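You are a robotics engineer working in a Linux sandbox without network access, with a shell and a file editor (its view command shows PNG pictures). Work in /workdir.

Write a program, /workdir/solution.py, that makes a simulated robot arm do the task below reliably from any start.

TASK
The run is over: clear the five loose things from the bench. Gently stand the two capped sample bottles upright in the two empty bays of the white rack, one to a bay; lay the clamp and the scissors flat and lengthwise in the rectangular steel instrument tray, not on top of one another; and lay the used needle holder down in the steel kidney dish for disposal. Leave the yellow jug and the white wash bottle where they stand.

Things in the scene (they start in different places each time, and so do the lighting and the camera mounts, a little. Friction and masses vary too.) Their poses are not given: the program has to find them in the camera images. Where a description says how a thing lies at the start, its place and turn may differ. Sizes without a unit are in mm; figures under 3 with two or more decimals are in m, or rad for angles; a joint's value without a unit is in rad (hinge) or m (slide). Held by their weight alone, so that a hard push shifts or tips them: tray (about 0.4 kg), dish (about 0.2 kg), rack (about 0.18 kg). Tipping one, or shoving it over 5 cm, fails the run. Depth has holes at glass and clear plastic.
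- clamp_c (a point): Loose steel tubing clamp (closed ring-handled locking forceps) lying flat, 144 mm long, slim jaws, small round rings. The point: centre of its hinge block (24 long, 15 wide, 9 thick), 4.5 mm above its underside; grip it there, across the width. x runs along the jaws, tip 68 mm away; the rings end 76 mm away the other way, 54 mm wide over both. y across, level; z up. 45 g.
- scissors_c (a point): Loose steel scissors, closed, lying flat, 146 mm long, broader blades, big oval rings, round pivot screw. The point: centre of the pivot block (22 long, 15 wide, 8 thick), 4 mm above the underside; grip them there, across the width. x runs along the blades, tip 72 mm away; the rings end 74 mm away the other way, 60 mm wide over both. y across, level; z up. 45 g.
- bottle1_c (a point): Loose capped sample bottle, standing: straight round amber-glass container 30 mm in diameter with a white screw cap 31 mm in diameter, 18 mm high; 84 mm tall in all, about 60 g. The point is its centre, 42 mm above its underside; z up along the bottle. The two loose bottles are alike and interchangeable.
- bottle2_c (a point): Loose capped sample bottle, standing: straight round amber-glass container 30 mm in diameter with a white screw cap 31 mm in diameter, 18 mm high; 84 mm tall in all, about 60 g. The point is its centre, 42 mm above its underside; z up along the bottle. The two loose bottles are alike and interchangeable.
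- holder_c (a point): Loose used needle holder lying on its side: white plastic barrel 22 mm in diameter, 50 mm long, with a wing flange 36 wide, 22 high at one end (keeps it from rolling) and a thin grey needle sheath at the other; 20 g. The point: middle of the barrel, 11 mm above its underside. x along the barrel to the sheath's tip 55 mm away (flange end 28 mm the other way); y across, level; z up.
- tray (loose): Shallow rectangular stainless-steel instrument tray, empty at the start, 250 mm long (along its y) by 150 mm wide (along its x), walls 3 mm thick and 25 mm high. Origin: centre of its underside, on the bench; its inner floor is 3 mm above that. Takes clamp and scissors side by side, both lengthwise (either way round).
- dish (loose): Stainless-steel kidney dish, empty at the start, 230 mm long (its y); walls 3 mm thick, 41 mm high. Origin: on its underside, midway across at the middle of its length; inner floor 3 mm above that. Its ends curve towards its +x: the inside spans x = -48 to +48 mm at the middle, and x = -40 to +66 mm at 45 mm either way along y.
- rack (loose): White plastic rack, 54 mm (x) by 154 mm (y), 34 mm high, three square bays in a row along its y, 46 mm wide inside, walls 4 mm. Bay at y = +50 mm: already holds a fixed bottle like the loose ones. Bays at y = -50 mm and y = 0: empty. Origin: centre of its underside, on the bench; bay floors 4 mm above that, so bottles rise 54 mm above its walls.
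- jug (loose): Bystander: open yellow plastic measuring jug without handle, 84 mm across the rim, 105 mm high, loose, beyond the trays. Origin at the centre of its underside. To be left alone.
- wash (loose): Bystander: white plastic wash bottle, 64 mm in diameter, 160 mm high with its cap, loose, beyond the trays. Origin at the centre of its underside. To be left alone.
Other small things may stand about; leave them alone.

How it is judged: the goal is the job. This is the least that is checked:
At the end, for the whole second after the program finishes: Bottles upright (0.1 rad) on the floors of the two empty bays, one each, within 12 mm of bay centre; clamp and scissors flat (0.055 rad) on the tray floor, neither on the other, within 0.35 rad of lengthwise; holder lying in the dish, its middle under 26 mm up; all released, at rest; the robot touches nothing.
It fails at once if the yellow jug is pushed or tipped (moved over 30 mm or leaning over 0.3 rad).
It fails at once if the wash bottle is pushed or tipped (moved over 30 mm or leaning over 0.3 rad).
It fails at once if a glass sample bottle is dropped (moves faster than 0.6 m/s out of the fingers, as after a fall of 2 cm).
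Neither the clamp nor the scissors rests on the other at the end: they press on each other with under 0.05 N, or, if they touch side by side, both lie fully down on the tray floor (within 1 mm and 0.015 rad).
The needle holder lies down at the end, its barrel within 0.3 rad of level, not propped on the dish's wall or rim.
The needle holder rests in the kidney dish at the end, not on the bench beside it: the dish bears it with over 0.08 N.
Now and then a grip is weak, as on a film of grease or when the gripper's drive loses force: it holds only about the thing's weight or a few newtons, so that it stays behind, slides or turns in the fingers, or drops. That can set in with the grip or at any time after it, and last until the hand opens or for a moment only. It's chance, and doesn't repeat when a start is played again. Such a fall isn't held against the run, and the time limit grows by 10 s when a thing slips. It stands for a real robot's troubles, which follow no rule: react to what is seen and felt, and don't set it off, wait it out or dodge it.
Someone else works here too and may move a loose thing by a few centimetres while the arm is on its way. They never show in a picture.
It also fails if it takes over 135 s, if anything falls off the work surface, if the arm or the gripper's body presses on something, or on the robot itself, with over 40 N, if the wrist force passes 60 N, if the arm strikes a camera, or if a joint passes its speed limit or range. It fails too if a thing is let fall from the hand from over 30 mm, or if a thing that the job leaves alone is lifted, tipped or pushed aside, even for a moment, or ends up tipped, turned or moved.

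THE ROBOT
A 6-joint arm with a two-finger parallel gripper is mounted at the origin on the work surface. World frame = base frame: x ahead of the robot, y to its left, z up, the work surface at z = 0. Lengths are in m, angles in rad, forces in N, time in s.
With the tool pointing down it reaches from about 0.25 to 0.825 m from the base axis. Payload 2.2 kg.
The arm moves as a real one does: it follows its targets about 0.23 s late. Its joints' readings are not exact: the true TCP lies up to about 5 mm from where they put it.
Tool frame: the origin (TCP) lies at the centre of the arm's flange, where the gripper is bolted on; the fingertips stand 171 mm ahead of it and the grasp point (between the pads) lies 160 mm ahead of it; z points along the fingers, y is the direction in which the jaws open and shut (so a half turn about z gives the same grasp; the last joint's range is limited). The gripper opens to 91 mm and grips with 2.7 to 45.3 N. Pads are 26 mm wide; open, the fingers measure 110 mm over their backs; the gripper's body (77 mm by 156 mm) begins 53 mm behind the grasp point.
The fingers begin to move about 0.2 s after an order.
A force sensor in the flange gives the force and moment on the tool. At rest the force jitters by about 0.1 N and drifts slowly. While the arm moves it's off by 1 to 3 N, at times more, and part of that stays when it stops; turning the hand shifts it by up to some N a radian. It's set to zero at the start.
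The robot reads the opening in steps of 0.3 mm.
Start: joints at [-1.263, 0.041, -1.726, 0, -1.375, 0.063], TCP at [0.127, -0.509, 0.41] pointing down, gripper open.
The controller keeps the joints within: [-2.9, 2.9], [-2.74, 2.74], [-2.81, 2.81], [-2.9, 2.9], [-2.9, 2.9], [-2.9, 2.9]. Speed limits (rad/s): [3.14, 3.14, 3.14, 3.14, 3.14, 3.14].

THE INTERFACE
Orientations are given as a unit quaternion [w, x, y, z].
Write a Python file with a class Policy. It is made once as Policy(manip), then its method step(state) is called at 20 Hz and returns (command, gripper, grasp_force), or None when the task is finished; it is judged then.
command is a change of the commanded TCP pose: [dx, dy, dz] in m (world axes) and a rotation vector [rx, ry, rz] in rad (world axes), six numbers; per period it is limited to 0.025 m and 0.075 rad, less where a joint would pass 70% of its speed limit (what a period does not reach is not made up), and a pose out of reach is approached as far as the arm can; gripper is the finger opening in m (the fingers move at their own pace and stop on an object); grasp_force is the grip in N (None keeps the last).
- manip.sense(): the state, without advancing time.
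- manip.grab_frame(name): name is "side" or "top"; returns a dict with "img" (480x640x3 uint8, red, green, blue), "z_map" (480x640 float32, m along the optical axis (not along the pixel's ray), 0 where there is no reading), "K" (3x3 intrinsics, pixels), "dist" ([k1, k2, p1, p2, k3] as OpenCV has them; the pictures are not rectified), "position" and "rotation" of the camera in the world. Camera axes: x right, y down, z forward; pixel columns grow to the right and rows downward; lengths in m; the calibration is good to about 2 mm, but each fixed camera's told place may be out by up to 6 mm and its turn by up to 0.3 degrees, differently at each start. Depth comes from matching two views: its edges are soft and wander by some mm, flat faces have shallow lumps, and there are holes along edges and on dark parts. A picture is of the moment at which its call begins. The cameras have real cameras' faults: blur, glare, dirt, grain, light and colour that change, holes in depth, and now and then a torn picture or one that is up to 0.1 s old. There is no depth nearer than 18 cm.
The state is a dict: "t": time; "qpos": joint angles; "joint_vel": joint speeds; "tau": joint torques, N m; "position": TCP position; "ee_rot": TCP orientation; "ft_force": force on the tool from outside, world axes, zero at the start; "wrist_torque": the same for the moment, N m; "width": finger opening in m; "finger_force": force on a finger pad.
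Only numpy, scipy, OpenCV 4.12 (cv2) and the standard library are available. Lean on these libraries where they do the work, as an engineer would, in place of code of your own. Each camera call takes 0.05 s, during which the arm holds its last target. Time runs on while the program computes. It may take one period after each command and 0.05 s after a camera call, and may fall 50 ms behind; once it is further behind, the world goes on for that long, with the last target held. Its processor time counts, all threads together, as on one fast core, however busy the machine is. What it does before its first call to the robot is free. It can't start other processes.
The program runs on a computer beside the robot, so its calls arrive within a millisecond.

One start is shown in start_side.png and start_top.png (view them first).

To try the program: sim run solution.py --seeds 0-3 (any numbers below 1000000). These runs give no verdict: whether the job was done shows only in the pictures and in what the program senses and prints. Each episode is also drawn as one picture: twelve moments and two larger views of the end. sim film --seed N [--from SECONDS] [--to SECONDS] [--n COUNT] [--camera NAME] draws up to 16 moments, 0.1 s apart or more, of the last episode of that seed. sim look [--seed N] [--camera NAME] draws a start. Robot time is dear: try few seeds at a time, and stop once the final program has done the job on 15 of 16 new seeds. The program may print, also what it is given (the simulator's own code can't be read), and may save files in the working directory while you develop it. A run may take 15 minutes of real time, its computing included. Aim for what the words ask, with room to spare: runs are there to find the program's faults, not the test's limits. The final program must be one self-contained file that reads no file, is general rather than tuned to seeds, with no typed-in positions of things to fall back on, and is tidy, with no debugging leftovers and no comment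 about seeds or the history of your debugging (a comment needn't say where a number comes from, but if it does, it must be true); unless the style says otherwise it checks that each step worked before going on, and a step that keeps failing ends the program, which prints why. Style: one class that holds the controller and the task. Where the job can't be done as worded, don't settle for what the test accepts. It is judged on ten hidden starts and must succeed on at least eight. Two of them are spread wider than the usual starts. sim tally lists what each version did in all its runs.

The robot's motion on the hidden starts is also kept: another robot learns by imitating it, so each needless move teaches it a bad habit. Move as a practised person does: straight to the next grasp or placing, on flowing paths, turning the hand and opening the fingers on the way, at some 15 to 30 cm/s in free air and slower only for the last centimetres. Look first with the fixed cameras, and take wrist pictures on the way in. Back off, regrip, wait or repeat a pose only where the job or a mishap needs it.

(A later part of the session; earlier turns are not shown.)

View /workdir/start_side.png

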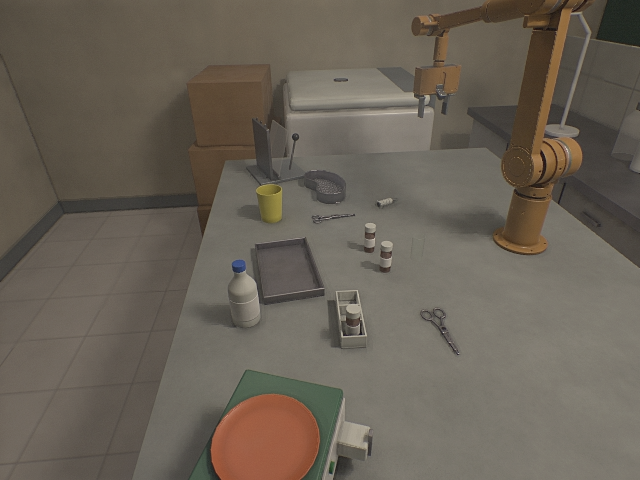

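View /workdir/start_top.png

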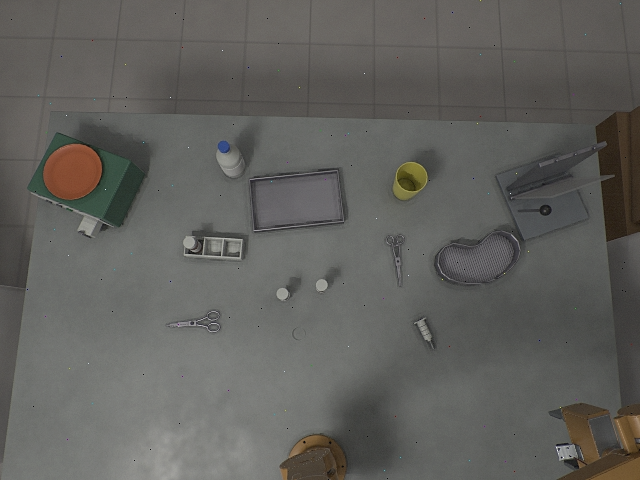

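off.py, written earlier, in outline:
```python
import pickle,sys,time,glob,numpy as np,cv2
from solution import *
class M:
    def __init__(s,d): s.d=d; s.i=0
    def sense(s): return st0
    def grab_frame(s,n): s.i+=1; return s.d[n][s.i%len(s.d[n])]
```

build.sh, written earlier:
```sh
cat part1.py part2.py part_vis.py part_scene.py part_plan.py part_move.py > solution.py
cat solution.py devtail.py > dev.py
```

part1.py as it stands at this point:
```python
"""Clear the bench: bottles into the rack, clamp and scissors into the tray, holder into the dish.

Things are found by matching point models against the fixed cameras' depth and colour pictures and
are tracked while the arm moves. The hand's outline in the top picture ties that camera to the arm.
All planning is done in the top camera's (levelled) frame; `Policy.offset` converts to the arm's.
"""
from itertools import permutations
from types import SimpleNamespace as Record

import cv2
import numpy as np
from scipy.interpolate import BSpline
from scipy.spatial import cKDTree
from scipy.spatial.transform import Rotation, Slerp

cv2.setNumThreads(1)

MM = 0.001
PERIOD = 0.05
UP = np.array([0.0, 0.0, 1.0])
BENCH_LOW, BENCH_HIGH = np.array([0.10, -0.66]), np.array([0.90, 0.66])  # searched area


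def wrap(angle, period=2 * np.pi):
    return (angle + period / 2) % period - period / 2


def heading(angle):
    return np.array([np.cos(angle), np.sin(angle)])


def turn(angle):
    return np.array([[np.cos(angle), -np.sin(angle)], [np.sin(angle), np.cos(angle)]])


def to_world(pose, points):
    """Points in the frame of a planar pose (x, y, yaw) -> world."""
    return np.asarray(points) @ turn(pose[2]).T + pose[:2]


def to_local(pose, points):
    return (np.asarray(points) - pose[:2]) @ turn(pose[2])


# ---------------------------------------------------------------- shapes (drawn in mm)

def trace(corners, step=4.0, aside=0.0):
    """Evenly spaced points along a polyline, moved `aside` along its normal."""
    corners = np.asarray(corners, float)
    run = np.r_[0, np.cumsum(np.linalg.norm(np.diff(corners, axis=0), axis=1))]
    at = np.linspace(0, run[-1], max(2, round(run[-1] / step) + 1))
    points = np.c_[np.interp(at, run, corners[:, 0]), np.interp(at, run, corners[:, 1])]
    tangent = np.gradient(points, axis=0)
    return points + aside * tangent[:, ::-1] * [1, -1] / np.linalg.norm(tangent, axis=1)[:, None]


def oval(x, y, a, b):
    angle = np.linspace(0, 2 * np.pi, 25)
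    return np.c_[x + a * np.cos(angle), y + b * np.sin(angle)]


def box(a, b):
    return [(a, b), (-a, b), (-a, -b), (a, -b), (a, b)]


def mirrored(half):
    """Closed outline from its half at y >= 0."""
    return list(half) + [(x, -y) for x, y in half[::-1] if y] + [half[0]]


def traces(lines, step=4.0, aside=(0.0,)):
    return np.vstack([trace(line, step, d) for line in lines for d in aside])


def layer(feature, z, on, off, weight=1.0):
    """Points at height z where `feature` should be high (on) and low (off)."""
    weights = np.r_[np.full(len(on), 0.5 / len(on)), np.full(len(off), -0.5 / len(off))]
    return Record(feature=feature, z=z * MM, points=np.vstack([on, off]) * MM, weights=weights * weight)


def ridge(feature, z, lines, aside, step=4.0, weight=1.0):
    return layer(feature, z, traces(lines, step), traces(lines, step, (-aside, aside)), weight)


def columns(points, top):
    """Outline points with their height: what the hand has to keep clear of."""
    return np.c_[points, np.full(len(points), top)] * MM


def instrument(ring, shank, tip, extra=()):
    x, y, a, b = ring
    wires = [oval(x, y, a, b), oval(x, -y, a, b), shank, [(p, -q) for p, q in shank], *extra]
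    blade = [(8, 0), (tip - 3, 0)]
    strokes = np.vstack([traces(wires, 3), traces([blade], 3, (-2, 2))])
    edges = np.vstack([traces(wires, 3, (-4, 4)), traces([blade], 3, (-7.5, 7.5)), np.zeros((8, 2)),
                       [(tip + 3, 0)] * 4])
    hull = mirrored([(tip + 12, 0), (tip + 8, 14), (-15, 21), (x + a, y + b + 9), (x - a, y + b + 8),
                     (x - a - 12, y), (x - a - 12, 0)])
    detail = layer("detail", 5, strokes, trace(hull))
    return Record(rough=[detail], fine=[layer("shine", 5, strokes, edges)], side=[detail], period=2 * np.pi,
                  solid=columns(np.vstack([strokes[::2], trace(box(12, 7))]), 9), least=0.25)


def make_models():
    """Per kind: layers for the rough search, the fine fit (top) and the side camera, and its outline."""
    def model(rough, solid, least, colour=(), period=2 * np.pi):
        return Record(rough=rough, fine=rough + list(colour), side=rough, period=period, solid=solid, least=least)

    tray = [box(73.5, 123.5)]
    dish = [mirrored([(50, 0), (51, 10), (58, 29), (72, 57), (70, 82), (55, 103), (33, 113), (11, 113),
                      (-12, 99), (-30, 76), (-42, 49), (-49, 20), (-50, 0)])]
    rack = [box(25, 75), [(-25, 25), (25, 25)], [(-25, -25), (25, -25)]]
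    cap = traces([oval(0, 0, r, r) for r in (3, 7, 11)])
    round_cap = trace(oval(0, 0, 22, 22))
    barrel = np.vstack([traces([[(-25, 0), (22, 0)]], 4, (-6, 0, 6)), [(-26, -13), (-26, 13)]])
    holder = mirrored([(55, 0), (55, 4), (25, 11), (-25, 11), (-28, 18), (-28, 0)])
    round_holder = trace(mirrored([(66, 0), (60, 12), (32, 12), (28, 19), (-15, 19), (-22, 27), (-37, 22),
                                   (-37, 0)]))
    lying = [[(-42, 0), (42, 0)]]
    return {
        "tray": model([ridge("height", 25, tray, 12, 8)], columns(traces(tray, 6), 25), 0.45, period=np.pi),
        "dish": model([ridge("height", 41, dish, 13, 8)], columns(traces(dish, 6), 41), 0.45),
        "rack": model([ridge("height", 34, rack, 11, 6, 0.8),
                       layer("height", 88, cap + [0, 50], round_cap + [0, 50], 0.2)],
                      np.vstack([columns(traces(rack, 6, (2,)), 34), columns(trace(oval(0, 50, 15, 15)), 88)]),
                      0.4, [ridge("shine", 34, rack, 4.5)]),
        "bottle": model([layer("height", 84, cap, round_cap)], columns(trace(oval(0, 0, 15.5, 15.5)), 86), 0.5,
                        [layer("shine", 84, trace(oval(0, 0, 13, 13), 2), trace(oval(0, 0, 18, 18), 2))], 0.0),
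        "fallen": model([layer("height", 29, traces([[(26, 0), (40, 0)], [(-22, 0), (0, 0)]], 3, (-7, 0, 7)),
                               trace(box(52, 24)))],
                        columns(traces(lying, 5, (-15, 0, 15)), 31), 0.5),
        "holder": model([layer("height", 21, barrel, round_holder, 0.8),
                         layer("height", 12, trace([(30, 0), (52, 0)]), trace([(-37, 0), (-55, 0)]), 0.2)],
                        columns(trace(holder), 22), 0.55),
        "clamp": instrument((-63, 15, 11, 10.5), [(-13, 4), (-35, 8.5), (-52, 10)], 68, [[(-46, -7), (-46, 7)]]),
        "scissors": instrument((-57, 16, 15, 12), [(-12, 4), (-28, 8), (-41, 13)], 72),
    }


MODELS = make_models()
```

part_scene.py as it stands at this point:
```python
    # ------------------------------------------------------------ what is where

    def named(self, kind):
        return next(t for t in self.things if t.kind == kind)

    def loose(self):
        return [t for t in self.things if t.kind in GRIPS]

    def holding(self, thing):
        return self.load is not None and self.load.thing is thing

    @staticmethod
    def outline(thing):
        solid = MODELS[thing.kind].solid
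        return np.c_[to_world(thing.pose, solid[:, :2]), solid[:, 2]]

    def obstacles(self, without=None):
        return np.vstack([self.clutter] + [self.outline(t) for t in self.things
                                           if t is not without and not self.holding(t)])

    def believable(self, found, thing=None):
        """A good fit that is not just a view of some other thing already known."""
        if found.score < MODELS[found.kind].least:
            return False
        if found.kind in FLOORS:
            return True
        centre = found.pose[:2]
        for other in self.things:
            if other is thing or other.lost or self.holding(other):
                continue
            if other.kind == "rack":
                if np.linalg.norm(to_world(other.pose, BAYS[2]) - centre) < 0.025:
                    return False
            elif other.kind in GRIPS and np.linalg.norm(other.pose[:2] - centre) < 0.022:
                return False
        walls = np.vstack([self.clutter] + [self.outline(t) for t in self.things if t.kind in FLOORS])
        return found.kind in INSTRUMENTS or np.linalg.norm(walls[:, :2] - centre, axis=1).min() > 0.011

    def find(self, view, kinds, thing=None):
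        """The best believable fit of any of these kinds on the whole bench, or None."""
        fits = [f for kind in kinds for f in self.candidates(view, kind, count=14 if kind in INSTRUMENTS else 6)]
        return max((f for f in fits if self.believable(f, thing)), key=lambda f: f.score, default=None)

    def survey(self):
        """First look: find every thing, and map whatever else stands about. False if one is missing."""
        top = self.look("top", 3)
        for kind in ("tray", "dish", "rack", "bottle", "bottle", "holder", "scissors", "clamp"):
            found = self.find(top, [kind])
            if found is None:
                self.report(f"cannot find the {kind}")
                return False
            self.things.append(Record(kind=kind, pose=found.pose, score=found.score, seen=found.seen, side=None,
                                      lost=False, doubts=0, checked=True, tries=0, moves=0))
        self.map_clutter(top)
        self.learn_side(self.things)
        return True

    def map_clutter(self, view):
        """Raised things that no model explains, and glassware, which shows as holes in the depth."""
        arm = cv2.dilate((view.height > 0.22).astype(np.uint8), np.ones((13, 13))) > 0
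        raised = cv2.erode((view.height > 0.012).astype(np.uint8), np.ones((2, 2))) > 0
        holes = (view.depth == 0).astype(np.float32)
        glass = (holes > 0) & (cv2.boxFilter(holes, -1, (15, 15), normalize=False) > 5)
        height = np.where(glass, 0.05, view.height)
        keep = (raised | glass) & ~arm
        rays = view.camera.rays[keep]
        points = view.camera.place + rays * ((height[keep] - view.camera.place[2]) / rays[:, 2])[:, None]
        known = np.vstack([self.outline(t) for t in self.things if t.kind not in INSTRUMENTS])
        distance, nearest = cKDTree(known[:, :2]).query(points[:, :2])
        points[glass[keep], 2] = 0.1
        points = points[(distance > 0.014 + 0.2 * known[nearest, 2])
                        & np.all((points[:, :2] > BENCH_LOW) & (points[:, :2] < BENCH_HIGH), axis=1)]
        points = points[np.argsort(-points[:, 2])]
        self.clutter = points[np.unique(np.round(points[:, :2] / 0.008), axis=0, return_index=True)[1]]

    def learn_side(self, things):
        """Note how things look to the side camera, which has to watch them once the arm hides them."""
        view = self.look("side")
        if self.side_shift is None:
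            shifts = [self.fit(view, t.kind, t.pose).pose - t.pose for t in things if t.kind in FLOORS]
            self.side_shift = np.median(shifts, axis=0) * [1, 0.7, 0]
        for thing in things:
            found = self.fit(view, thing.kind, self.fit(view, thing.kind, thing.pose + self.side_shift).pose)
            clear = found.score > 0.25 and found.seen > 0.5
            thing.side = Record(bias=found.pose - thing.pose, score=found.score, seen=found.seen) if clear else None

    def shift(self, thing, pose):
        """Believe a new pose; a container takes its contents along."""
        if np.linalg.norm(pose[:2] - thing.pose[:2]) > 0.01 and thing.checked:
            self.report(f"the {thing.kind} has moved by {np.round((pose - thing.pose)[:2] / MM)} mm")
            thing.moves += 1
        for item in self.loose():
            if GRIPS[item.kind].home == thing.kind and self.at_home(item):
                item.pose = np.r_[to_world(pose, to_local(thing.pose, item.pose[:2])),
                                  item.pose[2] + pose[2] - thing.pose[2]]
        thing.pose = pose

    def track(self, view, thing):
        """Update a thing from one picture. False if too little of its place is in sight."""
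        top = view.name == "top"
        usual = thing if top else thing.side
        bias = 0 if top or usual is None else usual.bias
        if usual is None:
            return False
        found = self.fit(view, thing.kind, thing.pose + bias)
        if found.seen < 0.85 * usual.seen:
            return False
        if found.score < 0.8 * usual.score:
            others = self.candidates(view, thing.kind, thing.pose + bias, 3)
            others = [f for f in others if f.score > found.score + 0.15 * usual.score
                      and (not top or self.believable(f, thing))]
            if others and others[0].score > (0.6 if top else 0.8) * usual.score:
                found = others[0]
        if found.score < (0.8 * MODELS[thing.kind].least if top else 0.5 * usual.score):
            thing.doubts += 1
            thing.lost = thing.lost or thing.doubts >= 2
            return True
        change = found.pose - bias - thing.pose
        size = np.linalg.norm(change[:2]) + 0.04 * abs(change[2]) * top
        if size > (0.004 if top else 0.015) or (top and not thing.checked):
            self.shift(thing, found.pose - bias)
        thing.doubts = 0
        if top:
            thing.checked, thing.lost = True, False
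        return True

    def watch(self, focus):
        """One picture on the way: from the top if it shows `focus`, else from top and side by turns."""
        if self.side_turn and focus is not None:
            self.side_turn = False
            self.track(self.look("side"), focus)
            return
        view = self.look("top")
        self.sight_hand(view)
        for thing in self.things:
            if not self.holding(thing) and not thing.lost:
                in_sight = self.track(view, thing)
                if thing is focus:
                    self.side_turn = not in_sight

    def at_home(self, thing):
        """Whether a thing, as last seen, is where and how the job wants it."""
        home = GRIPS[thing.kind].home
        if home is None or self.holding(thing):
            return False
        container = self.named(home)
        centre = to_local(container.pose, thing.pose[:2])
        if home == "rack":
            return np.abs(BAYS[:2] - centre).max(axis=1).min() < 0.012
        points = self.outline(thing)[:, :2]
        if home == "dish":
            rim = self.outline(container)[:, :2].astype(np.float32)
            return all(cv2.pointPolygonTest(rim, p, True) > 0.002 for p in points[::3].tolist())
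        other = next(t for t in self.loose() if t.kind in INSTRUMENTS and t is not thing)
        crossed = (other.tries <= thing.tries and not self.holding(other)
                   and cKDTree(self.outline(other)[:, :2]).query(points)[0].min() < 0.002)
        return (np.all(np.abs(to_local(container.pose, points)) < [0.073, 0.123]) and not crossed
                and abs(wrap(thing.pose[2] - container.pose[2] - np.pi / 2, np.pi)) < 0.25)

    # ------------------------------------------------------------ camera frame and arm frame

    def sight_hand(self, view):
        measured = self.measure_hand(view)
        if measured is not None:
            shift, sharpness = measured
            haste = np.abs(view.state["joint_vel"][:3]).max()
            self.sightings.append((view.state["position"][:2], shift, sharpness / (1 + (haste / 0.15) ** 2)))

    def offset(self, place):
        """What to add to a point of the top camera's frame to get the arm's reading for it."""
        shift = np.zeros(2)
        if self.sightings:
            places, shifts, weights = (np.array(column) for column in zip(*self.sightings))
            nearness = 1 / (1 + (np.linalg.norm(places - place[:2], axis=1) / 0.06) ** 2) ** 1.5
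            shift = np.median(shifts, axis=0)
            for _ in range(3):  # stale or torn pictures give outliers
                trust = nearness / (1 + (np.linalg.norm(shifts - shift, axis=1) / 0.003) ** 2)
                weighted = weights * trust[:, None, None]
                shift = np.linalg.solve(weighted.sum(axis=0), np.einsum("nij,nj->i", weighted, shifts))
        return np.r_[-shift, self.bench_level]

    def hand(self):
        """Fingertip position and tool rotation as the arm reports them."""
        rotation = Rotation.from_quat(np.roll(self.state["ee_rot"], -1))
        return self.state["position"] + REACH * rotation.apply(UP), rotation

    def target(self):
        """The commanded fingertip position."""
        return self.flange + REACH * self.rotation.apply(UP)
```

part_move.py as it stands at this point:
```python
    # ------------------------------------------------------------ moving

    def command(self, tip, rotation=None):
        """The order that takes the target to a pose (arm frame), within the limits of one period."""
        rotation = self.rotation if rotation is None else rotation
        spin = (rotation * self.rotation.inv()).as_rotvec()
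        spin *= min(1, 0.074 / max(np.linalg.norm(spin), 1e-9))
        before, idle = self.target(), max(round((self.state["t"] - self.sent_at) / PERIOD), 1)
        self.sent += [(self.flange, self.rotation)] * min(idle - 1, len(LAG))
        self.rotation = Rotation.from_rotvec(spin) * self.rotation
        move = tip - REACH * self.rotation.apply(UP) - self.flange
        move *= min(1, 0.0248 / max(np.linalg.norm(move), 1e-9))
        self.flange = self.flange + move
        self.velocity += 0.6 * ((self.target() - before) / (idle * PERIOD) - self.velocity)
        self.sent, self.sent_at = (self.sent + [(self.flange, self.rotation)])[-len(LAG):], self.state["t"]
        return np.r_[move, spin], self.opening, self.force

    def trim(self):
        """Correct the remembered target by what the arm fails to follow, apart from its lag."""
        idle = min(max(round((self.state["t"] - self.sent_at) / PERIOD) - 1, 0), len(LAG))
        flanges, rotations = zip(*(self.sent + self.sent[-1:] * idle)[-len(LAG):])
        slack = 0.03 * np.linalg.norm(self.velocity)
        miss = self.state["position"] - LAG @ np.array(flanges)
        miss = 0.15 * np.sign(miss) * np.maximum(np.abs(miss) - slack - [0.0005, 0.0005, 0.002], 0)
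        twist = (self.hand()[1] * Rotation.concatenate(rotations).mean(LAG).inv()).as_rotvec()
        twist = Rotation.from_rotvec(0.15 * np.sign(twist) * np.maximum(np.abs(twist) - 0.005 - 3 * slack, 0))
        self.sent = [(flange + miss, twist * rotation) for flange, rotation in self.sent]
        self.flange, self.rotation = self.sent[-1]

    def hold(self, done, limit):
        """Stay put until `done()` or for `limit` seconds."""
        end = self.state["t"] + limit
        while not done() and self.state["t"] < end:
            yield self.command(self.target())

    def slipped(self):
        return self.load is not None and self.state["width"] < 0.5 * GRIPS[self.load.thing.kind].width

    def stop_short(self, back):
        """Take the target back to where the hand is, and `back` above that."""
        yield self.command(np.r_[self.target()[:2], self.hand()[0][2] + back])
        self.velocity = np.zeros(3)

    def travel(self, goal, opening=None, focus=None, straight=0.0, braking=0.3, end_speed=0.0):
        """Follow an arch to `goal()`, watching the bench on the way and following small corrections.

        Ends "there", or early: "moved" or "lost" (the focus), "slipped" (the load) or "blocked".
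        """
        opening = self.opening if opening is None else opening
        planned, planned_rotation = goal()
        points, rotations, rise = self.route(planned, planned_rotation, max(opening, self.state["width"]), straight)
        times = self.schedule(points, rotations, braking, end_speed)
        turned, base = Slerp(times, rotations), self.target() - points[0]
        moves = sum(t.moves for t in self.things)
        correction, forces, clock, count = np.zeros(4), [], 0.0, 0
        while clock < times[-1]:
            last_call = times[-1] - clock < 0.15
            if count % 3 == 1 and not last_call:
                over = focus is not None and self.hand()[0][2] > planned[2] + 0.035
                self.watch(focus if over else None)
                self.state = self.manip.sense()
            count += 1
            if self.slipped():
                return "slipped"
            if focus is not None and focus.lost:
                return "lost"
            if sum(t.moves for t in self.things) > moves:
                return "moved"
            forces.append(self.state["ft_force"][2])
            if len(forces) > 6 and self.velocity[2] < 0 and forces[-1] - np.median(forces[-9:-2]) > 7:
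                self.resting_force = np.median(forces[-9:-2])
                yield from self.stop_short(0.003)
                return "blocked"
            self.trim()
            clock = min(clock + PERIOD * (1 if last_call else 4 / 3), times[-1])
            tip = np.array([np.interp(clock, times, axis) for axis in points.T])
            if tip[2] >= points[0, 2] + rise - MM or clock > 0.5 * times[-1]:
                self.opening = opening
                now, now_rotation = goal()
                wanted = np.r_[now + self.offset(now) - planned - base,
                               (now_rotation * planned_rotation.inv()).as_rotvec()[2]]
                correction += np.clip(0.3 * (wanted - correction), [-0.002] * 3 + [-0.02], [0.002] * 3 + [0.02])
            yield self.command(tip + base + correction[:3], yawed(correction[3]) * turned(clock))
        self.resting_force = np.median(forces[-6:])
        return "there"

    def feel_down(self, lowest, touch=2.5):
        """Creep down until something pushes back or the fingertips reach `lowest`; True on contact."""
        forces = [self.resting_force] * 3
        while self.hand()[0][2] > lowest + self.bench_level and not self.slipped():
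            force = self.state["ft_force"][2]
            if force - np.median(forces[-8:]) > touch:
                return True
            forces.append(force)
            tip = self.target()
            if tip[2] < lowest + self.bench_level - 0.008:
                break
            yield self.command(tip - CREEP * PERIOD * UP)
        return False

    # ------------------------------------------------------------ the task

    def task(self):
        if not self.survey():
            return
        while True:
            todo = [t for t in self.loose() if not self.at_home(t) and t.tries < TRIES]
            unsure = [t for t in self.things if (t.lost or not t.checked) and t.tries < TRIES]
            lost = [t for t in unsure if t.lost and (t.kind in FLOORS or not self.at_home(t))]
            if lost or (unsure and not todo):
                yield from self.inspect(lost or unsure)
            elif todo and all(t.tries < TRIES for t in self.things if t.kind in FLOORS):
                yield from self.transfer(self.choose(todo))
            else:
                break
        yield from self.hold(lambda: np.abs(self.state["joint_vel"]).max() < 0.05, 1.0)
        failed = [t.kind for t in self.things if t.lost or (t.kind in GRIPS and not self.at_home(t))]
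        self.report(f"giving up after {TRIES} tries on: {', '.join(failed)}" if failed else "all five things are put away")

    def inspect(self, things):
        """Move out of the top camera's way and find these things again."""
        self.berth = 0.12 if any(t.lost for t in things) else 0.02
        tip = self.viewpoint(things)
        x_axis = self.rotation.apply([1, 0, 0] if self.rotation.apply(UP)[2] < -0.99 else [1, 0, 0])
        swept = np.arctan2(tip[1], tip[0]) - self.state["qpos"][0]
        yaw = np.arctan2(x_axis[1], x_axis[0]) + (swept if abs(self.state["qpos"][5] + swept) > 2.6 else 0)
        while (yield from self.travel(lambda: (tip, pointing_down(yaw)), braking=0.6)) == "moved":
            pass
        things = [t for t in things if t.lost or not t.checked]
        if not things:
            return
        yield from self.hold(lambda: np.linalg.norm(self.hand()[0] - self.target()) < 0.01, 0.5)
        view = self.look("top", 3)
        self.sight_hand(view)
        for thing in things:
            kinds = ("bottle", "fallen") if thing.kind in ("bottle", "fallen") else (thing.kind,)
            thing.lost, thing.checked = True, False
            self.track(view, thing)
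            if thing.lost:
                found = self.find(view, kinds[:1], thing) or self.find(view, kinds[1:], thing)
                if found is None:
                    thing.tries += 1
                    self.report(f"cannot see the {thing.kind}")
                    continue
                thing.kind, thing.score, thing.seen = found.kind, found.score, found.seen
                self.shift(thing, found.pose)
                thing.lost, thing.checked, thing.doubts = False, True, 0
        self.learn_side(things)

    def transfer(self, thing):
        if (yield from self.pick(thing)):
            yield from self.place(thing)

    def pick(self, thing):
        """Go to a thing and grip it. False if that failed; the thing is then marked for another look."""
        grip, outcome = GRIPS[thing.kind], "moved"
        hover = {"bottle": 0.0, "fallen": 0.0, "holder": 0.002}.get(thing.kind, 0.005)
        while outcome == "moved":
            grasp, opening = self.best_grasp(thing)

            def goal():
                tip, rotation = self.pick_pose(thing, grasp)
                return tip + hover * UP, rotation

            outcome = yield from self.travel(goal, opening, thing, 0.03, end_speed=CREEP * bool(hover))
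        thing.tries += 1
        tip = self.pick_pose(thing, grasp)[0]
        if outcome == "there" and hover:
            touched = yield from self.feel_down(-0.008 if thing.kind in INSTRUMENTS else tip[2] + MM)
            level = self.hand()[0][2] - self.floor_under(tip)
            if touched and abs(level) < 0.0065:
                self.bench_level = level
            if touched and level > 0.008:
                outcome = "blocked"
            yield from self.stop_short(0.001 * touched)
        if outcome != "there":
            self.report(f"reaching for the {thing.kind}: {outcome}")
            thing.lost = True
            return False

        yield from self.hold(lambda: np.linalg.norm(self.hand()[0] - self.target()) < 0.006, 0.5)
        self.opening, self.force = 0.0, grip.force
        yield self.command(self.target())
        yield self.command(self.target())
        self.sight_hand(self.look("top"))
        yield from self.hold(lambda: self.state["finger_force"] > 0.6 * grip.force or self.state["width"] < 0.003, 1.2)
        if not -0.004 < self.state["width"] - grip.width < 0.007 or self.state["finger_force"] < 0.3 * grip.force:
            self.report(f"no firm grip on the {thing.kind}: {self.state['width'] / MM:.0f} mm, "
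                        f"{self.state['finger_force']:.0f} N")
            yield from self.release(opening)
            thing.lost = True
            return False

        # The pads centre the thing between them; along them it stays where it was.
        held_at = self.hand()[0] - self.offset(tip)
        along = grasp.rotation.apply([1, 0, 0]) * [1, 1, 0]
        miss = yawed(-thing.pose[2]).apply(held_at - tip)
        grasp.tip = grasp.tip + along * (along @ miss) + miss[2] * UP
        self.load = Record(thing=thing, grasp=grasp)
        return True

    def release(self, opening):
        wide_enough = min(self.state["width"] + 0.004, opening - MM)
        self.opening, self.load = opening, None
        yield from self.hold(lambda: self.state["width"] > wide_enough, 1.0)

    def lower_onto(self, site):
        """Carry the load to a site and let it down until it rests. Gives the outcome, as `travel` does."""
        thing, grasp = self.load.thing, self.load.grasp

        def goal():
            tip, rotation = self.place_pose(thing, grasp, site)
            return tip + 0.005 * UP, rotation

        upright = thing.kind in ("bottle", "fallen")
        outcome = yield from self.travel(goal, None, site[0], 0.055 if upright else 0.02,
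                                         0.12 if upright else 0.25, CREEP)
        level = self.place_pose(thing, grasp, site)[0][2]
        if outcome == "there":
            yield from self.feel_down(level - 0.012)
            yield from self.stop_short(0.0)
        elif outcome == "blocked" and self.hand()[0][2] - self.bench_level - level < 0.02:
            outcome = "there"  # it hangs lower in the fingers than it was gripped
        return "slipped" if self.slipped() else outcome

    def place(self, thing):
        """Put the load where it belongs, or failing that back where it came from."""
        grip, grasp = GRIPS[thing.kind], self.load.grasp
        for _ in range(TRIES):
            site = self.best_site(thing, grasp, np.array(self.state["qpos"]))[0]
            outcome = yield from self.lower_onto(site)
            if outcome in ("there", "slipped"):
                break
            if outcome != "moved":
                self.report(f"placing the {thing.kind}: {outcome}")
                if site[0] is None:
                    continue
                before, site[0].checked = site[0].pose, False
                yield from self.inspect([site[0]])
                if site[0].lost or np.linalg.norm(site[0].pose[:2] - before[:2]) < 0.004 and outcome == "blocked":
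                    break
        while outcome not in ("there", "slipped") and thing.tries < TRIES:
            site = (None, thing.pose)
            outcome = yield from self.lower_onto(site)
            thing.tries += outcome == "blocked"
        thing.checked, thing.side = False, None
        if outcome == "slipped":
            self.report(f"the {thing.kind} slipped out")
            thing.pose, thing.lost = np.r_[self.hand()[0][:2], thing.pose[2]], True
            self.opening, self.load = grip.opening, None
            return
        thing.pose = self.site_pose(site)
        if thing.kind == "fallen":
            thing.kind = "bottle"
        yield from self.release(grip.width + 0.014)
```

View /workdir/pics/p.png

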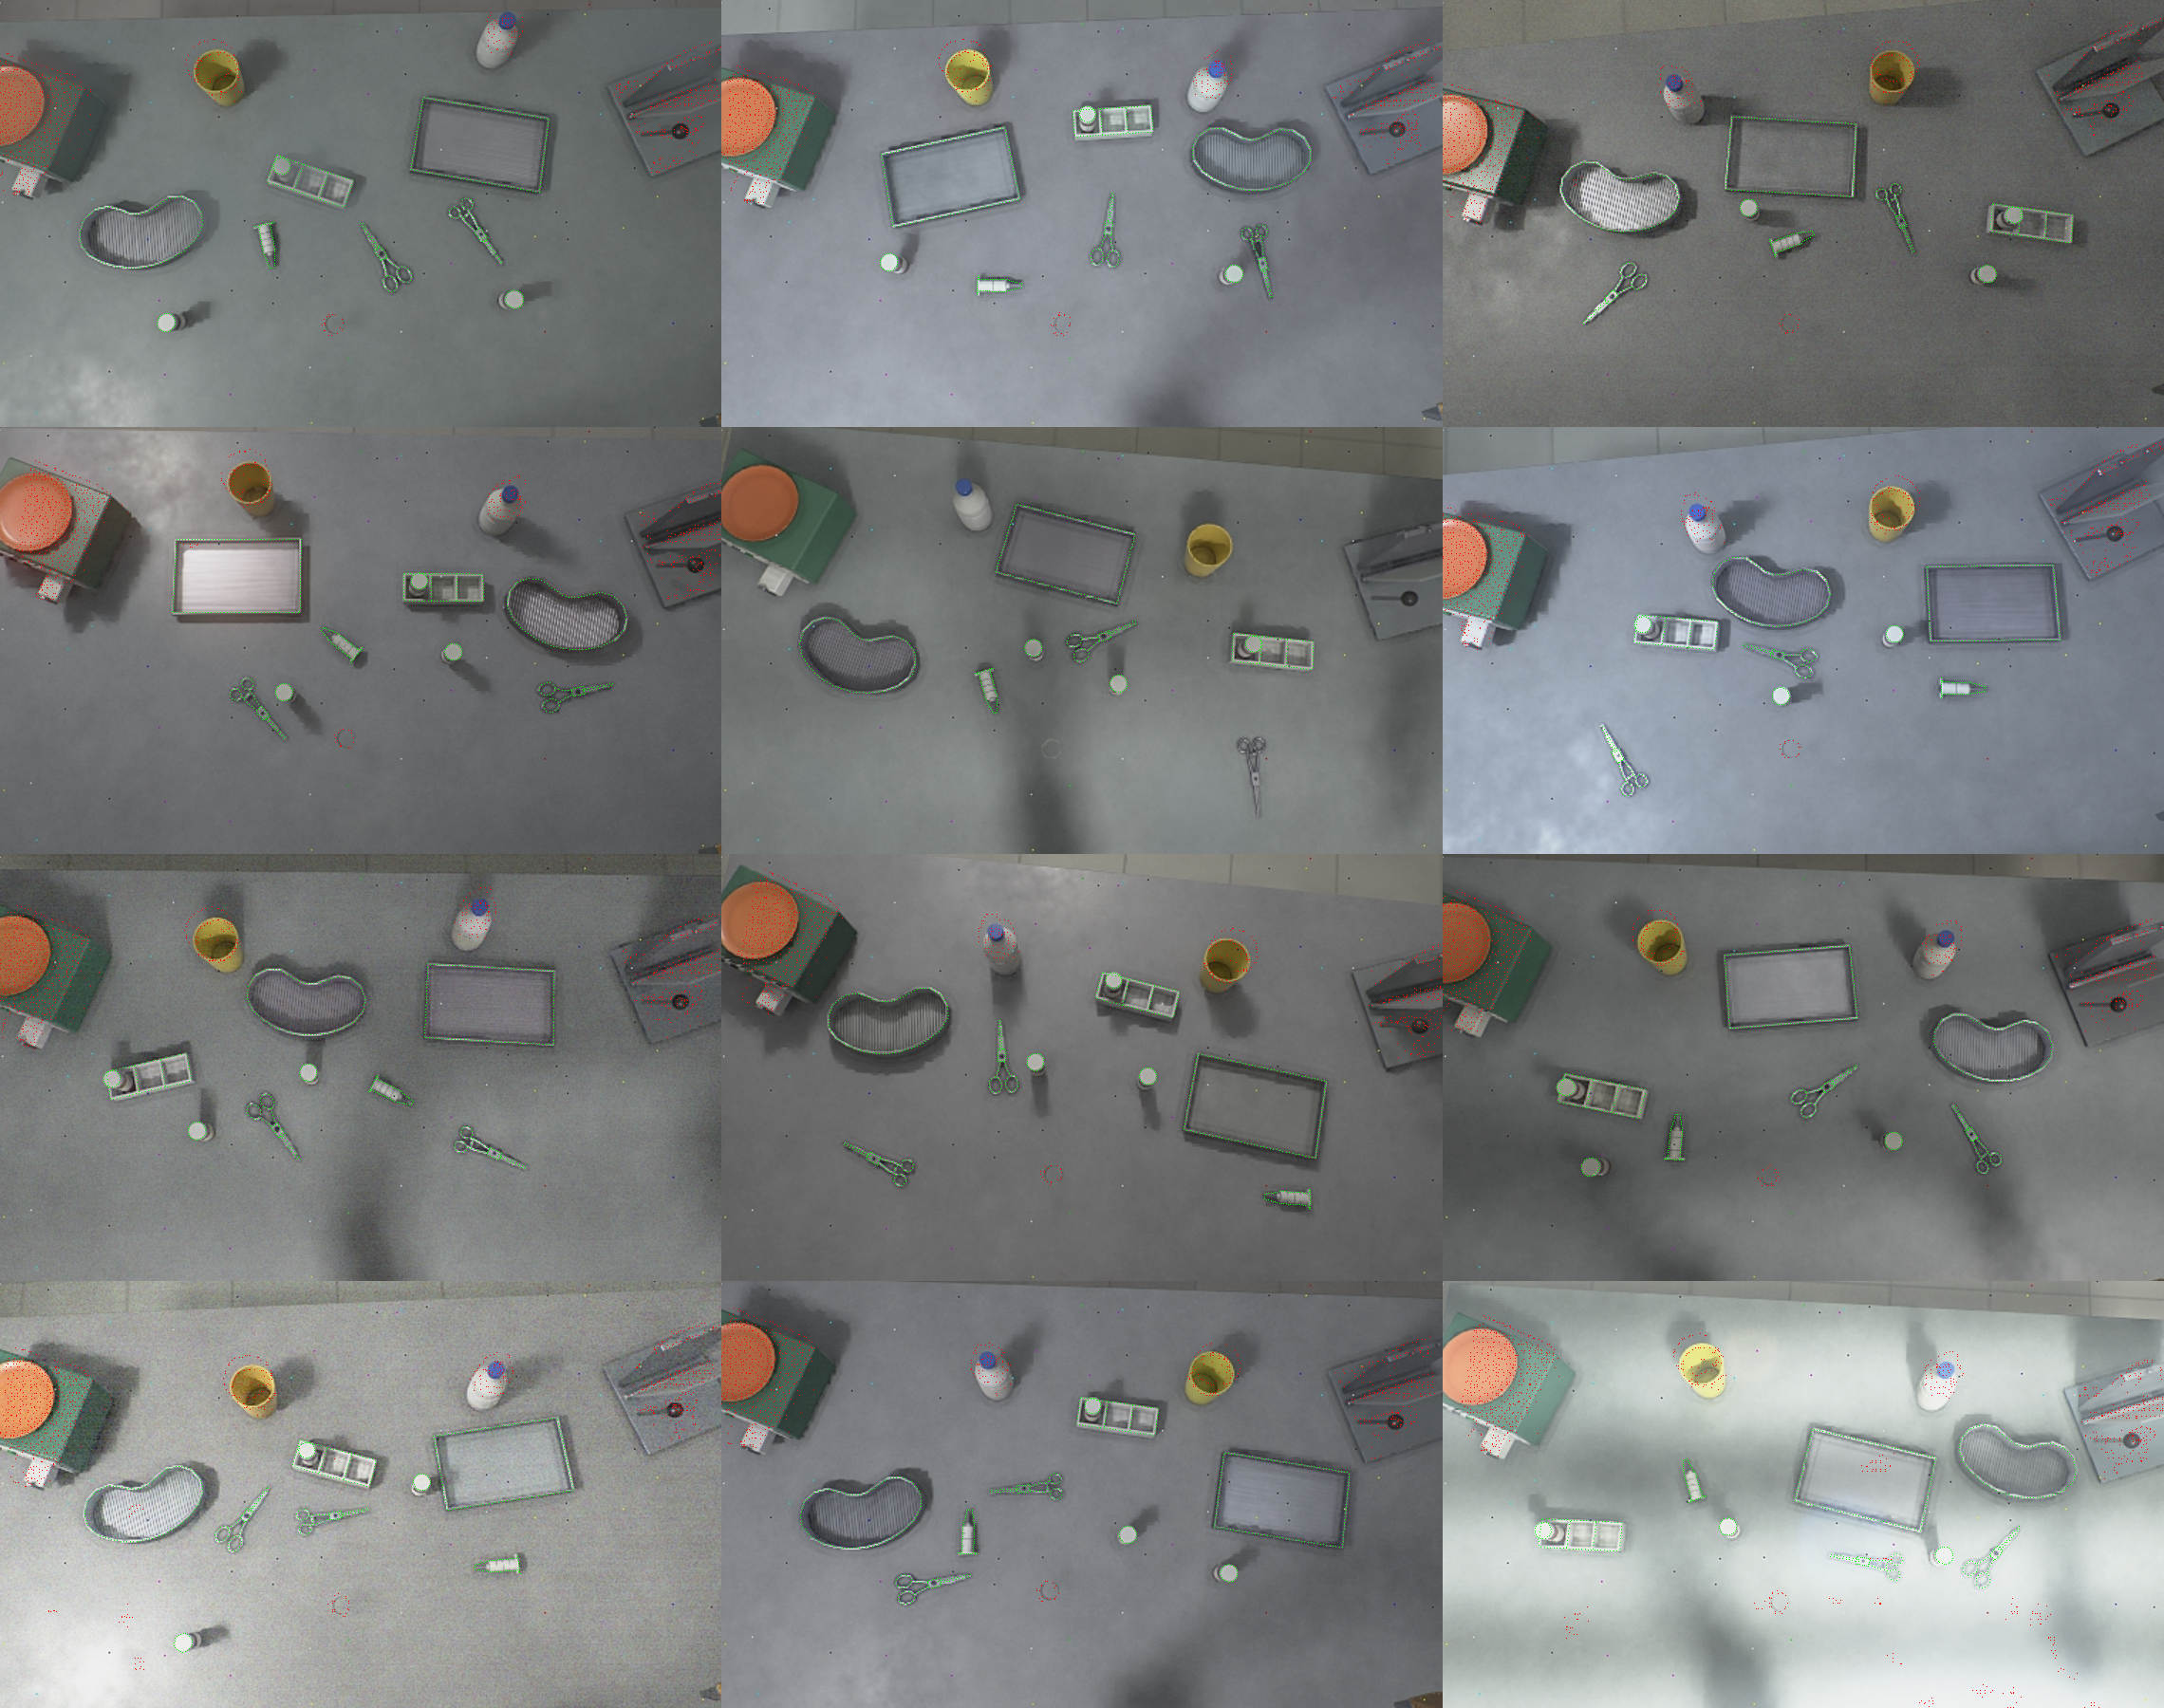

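```bash
cd /workdir; cat > d1.py <<'E'
from off import *
p=setup(4); v=p.look('top',3)
for k in INSTRUMENTS:
  for ps in p.search(v,k,BENCH_LOW,BENCH_HIGH,np.arange(0,6.28,np.pi/24),8): f=p.fit(v,k,ps); print(k,ps,f.pose,'%.2f'%f.score)
print(p.fit(v,'clamp',np.array([.302,-.326,3.1])))
a=[v.image[300:400,400:480,::-1],cv2.cvtColor(np.clip(v.maps['shine']*100+128,0,255).astype(np.uint8),8)[300:400,400:480],cv2.cvtColor(np.clip(v.maps['detail']*100+128,0,255).astype(np.uint8),8)[300:400,400:480]]
A=cv2.resize(np.hstack(a),None,fx=6,fy=6,interpolation=0)
ims=[]
for i in range(12):
    p=setup(i); s=p.look('side',3); h=(s.depth==0).astype(np.float32)
    m=np.min([p.rectify(s,h,z,BENCH_LOW,(200,330),.004) for z in (.01,.03,.05)],0)
    ims.append(cv2.cvtColor((np.pad(m,1,constant_values=1)*255).astype(np.uint8),8))
B=np.vstack([np.hstack(ims[:6]),np.hstack(ims[6:])]); B=cv2.resize(B,(A.shape[1],B.shape[0]*A.shape[1]//B.shape[1]))
cv2.imwrite('pics/p.png',np.vstack([A,B]))
E
python3 d1.py
```

View /workdir/pics/p.png

```text
clamp [ 0.304 -0.328  3.272] [ 0.302 -0.33   3.291] 0.15
clamp [ 0.552 -0.028  5.236] [ 0.551 -0.028  5.217] 0.27
clamp [ 0.28  -0.332  3.272] [ 0.275 -0.338  3.285] 0.11
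clamp [ 0.564 -0.052  5.236] [ 0.563 -0.048  5.154] 0.12
clamp [0.628 0.02  1.44 ] [0.632 0.013 1.509] 0.13
clamp [ 0.772 -0.004  1.44 ] [ 0.766 -0.003  1.471] 0.18
clamp [ 0.72  -0.52   3.403] [ 0.723 -0.522  3.416] 0.17
clamp [0.648 0.132 4.581] [0.645 0.136 4.632] 0.12
scissors [ 0.308 -0.328  3.272] [ 0.304 -0.33   3.292] 0.14
scissors [ 0.548 -0.024  5.236] [ 0.55  -0.026  5.217] 0.40
scissors [ 0.284 -0.332  3.272] [ 0.288 -0.332  3.17 ] 0.10
scissors [ 0.56  -0.048  5.236] [ 0.559 -0.04   5.153] 0.17
scissors [ 0.38  -0.28   1.047] [ 0.376 -0.277  1.105] 0.06
scissors [ 0.384 -0.36   5.367] [ 0.379 -0.359  5.322] 0.06
scissors [0.48  0.02  3.142] [0.475 0.014 3.09 ] 0.06
scissors [0.548 0.06  1.047] [0.548 0.056 1.041] 0.06
namespace(kind='clamp', pose=array([ 0.303, -0.333,  3.156]), score=np.float64(0.1142112631265824), seen=np.float64(1.0000000000000002))
```

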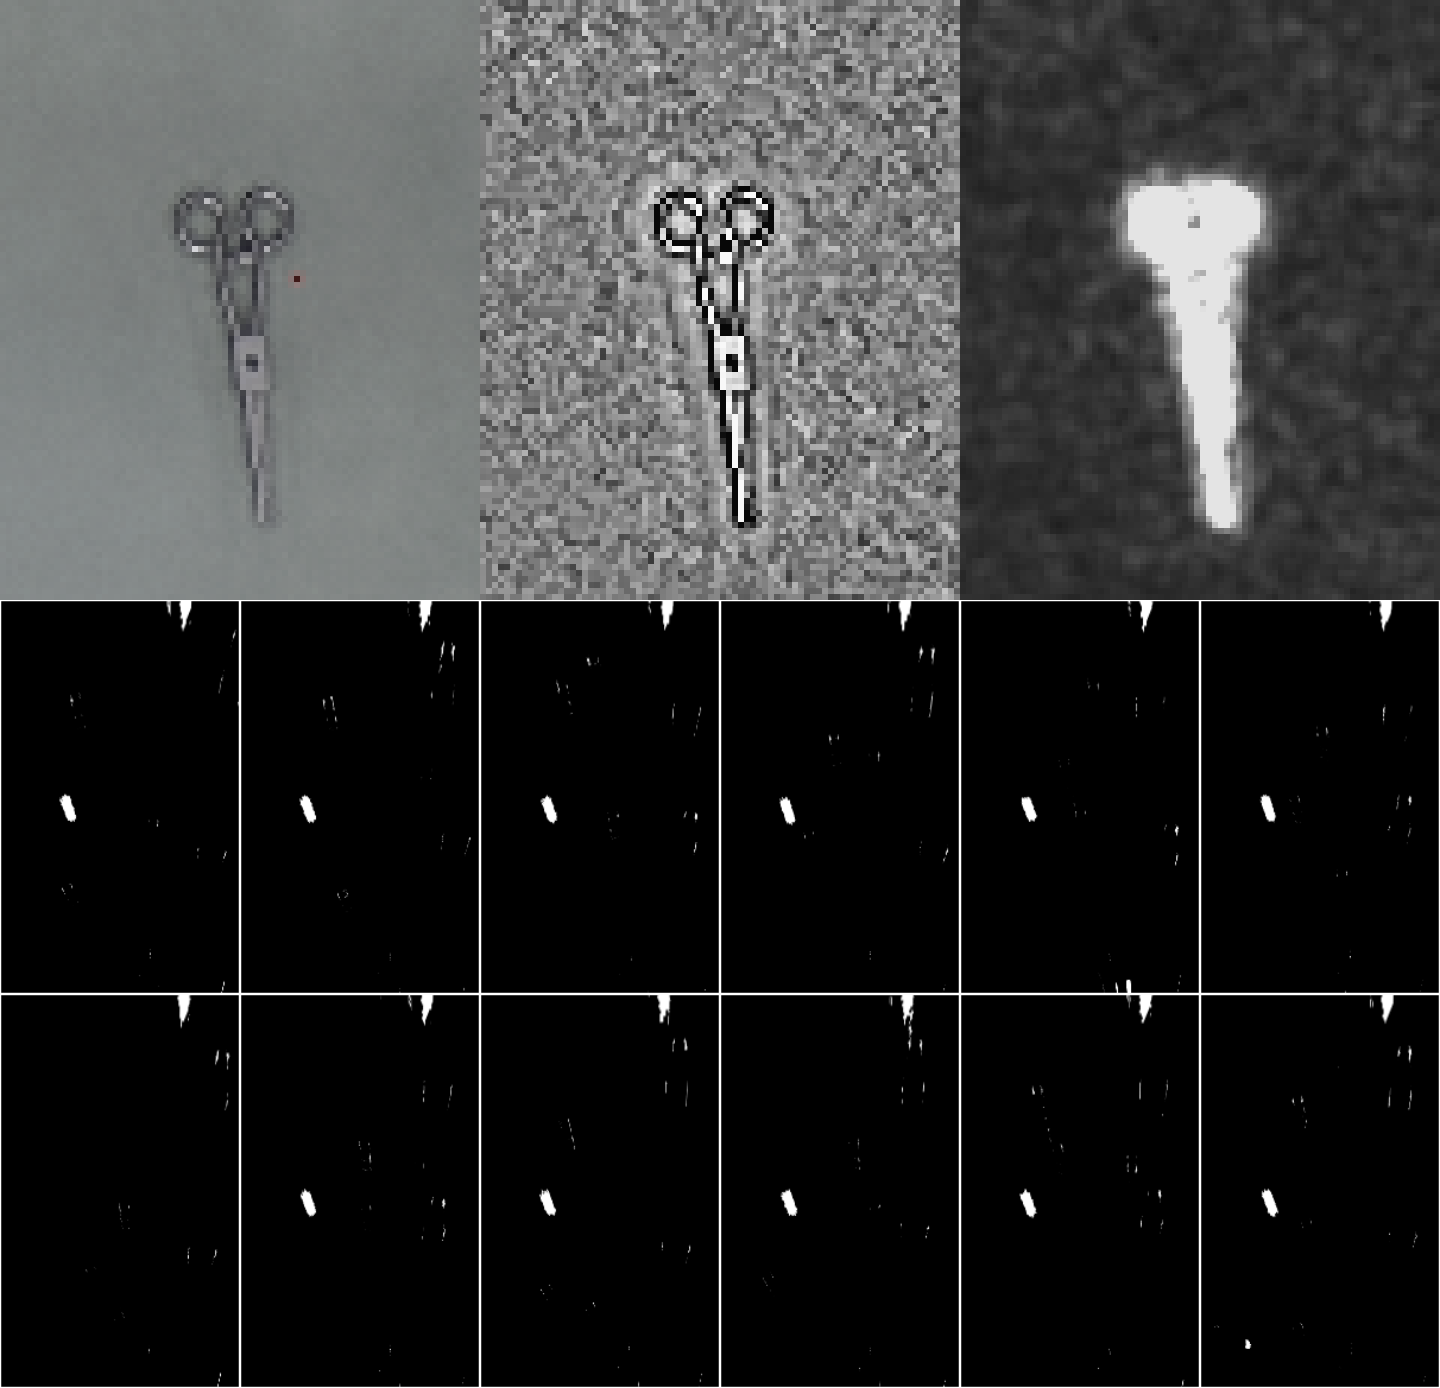

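```bash
cd /workdir; python3 - <<'E'
s=open('part1.py').read()
old=s[s.index("def instrument("):s.index("def make_models")]
s=s.replace(old,'''def instrument(ring, shank, tip, extra=()):
    """Polished steel shows as bright strokes with dark edges, and as a patch of fine detail."""
    x, y, a, b = ring
    wires = [oval(x, y, a, b), oval(x, -y, a, b), shank, [(p, -q) for p, q in shank], *extra]
    blade = [[(14, 0), (tip - 3, 0)]]
    strokes = np.vstack([traces(wires, 4), traces(blade, 3, (-1.5, 1.5)), trace(box(8.5, 5), 2.5)])
    edges = np.vstack([traces(wires, 5, (-4, 4)), traces(blade, 3, (-7, 7)),
                       traces([[(-10, 0), (10, 0)]], 2.5, (-10, 10)), [(0, 0)] * 10, [(tip + 3, 0)] * 3])
    hull = mirrored([(tip + 12, 0), (tip + 8, 14), (-15, 21), (x + a, y + b + 9), (x - a, y + b + 8),
                     (x - a - 12, y), (x - a - 12, 0)])
    detail = layer("detail", 5, strokes, trace(hull))
    return Record(rough=[detail], fine=[detail, layer("shine", 5, strokes, edges, 2.0)], side=[detail],
                  period=2 * np.pi, solid=columns(strokes, 9), least=0.33)


''')
open('part1.py','w').write(s)
s=open('part_scene.py').read()
old=s[s.index("        self.map_clutter(top)"):s.index("    def shift(")]
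s=s.replace(old,'''        side = self.look("side")
        self.map_clutter(top, side)
        shifts = [self.fit(side, t.kind, t.pose).pose - t.pose for t in self.things if t.kind in FLOORS]
        self.side_shift = np.median(shifts, axis=0) * [1, 0.7, 0]
        self.learn_side(side, self.things)
        return True

    def map_clutter(self, top, side):
        """Raised things that no model explains, and glassware: holes in depth that the side view shares."""
        def located(mask, height):
            rays = top.camera.rays[mask]
            return top.camera.place + rays * ((height - top.camera.place[2]) / rays[:, 2])[:, None]

        arm = cv2.dilate((top.height > 0.22).astype(np.uint8), np.ones((13, 13))) > 0
        raised = (cv2.erode((top.height > 0.012).astype(np.uint8), np.ones((2, 2))) > 0) & ~arm
        holes = (top.depth == 0).astype(np.float32)
        glass = located((holes > 0) & (cv2.boxFilter(holes, -1, (15, 15), normalize=False) > 5) & ~arm, 0.05)
        filled = cv2.morphologyEx((~(side.height < 0.045)).astype(np.uint8), cv2.MORPH_OPEN, np.ones((3, 3)))
        filled = self.rectify(side, cv2.dilate(filled, np.ones((7, 7))), 0.05, BENCH_LOW, (201, 331), 0.004)
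        cells = np.clip((glass[:, :2] - BENCH_LOW) / 0.004, 0, [200, 330]).astype(int)
        glass = glass[filled[cells[:, 1], cells[:, 0]] > 0]
        glass[:, 2] = 0.1

        points = np.vstack([located(raised, top.height[raised]), glass])
        known = np.vstack([self.outline(t) for t in self.things if t.kind not in INSTRUMENTS])
        distance, nearest = cKDTree(known[:, :2]).query(points[:, :2])
        points = points[(distance > 0.014 + 0.2 * known[nearest, 2])
                        & np.all((points[:, :2] > BENCH_LOW) & (points[:, :2] < BENCH_HIGH), axis=1)]
        points = points[np.argsort(-points[:, 2])]
        self.clutter = points[np.unique(np.round(points[:, :2] / 0.008), axis=0, return_index=True)[1]]

    def learn_side(self, view, things):
        """Note how things look to the side camera, which has to watch them once the arm hides them."""
        for thing in things:
            found = self.fit(view, thing.kind, self.fit(view, thing.kind, thing.pose + self.side_shift).pose)
            clear = found.score > 0.25 and found.seen > 0.35
            thing.side = Record(bias=found.pose - thing.pose, score=found.score, seen=found.seen) if clear else None

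''')
open('part_scene.py','w').write(s)
s=open('part_move.py').read()
s=s.replace("self.learn_side(things)",'self.learn_side(self.look("side"), things)')
open('part_move.py','w').write(s)
E
sh build.sh; cat > d1.py <<'E'
from off import *
for i in map(int,sys.argv[1:]):
  p=setup(i); ok=p.survey(); v=p.look('top',3); c=p.clutter; c=c[(c[:,0]<.68)&(abs(c[:,1])<.48)]
  print(i,ok,len(c),c.mean(0) if len(c) else '',np.ptp(c,axis=0) if len(c) else '', [x.kind for x in p.things if x.side is None])
  for k in INSTRUMENTS: print('   ',k,p.named(k).pose,' '.join('%.2f'%f.score for f in p.candidates(v,k,count=14)[:6]))
E
python3 d1.py $(seq 0 11)
```

```text
0 True 20 [0.332 0.057 0.1  ] [0.035 0.038 0.   ] []
    clamp [ 0.49  -0.225  3.733] 0.63 0.45 0.39 0.36 0.30 0.30
    scissors [ 0.46  -0.034  0.541] 0.57 0.52 0.35 0.27 0.27 0.26
1 True 20 [0.326 0.058 0.1  ] [0.036 0.034 0.   ] []
    clamp [ 0.423 -0.327  3.301] 0.54 0.49 0.34 0.31 0.30 0.26
    scissors [ 0.503 -0.036  6.123] 0.56 0.47 0.31 0.29 0.29 0.28
2 True 18 [0.328 0.056 0.1  ] [0.036 0.034 0.   ] []
    clamp [ 0.502 -0.178  3.403] 0.55 0.55 0.45 0.29 0.26 0.26
    scissors [0.413 0.39  2.261] 0.69 0.45 0.35 0.35 0.28 0.25
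3 True 18 [0.327 0.057 0.1  ] [0.031 0.036 0.   ] []
    clamp [0.371 0.215 3.904] 0.56 0.44 0.30 0.28 0.27 0.26
    scissors [ 0.426 -0.387  4.921] 0.52 0.47 0.32 0.29 0.29 0.27
4 True 18 [0.328 0.056 0.1  ] [0.032 0.036 0.   ] []
    clamp [ 0.302 -0.33   3.272] 0.46 0.42 0.32 0.30 0.29 0.28
    scissors [ 0.549 -0.026  5.213] 0.55 0.40 0.34 0.29 0.28 0.27
5 True 16 [0.327 0.054 0.1  ] [0.034 0.035 0.   ] ['bottle']
    clamp [0.506 0.063 1.167] 0.66 0.37 0.28 0.28 0.27 0.27
    scissors [0.347 0.378 0.457] 0.54 0.46 0.32 0.26 0.25 0.24
6 True 0   []
    clamp [0.417 0.162 3.808] 0.63 0.42 0.30 0.28 0.27 0.27
    scissors [ 0.379 -0.246  4.296] 0.51 0.48 0.32 0.31 0.28 0.25
7 True 20 [0.322 0.053 0.1  ] [0.033 0.036 0.   ] []
    clamp [0.317 0.391 1.24 ] 0.58 0.52 0.34 0.34 0.31 0.29
    scissors [0.535 0.179 0.195] 0.61 0.44 0.34 0.31 0.31 0.27
8 True 22 [0.327 0.051 0.1  ] [0.033 0.036 0.   ] []
    clamp [ 0.415 -0.33   0.552] 0.69 0.51 0.35 0.29 0.28 0.27
    scissors [ 0.499 -0.055  5.343] 0.62 0.55 0.33 0.30 0.27 0.24
9 True 21 [0.345 0.057 0.1  ] [0.28  0.036 0.   ] []
    clamp [0.504 0.063 4.861] 0.58 0.51 0.31 0.30 0.29 0.25
    scissors [0.513 0.235 5.599] 0.64 0.46 0.32 0.32 0.30 0.25
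10 True 20 [0.328 0.053 0.1  ] [0.034 0.037 0.   ] []
    clamp [0.522 0.108 1.679] 0.55 0.47 0.31 0.25 0.25 0.25
    scissors [0.338 0.27  4.945] 0.58 0.47 0.31 0.29 0.24 0.23
11 True 20 [0.326 0.056 0.1  ] [0.036 0.04  0.   ] []
    clamp [ 0.411 -0.098  1.446] 0.62 0.50 0.30 0.28 0.26 0.25
    scissors [ 0.442 -0.354  5.562] 0.63 0.48 0.32 0.30 0.26 0.25
```

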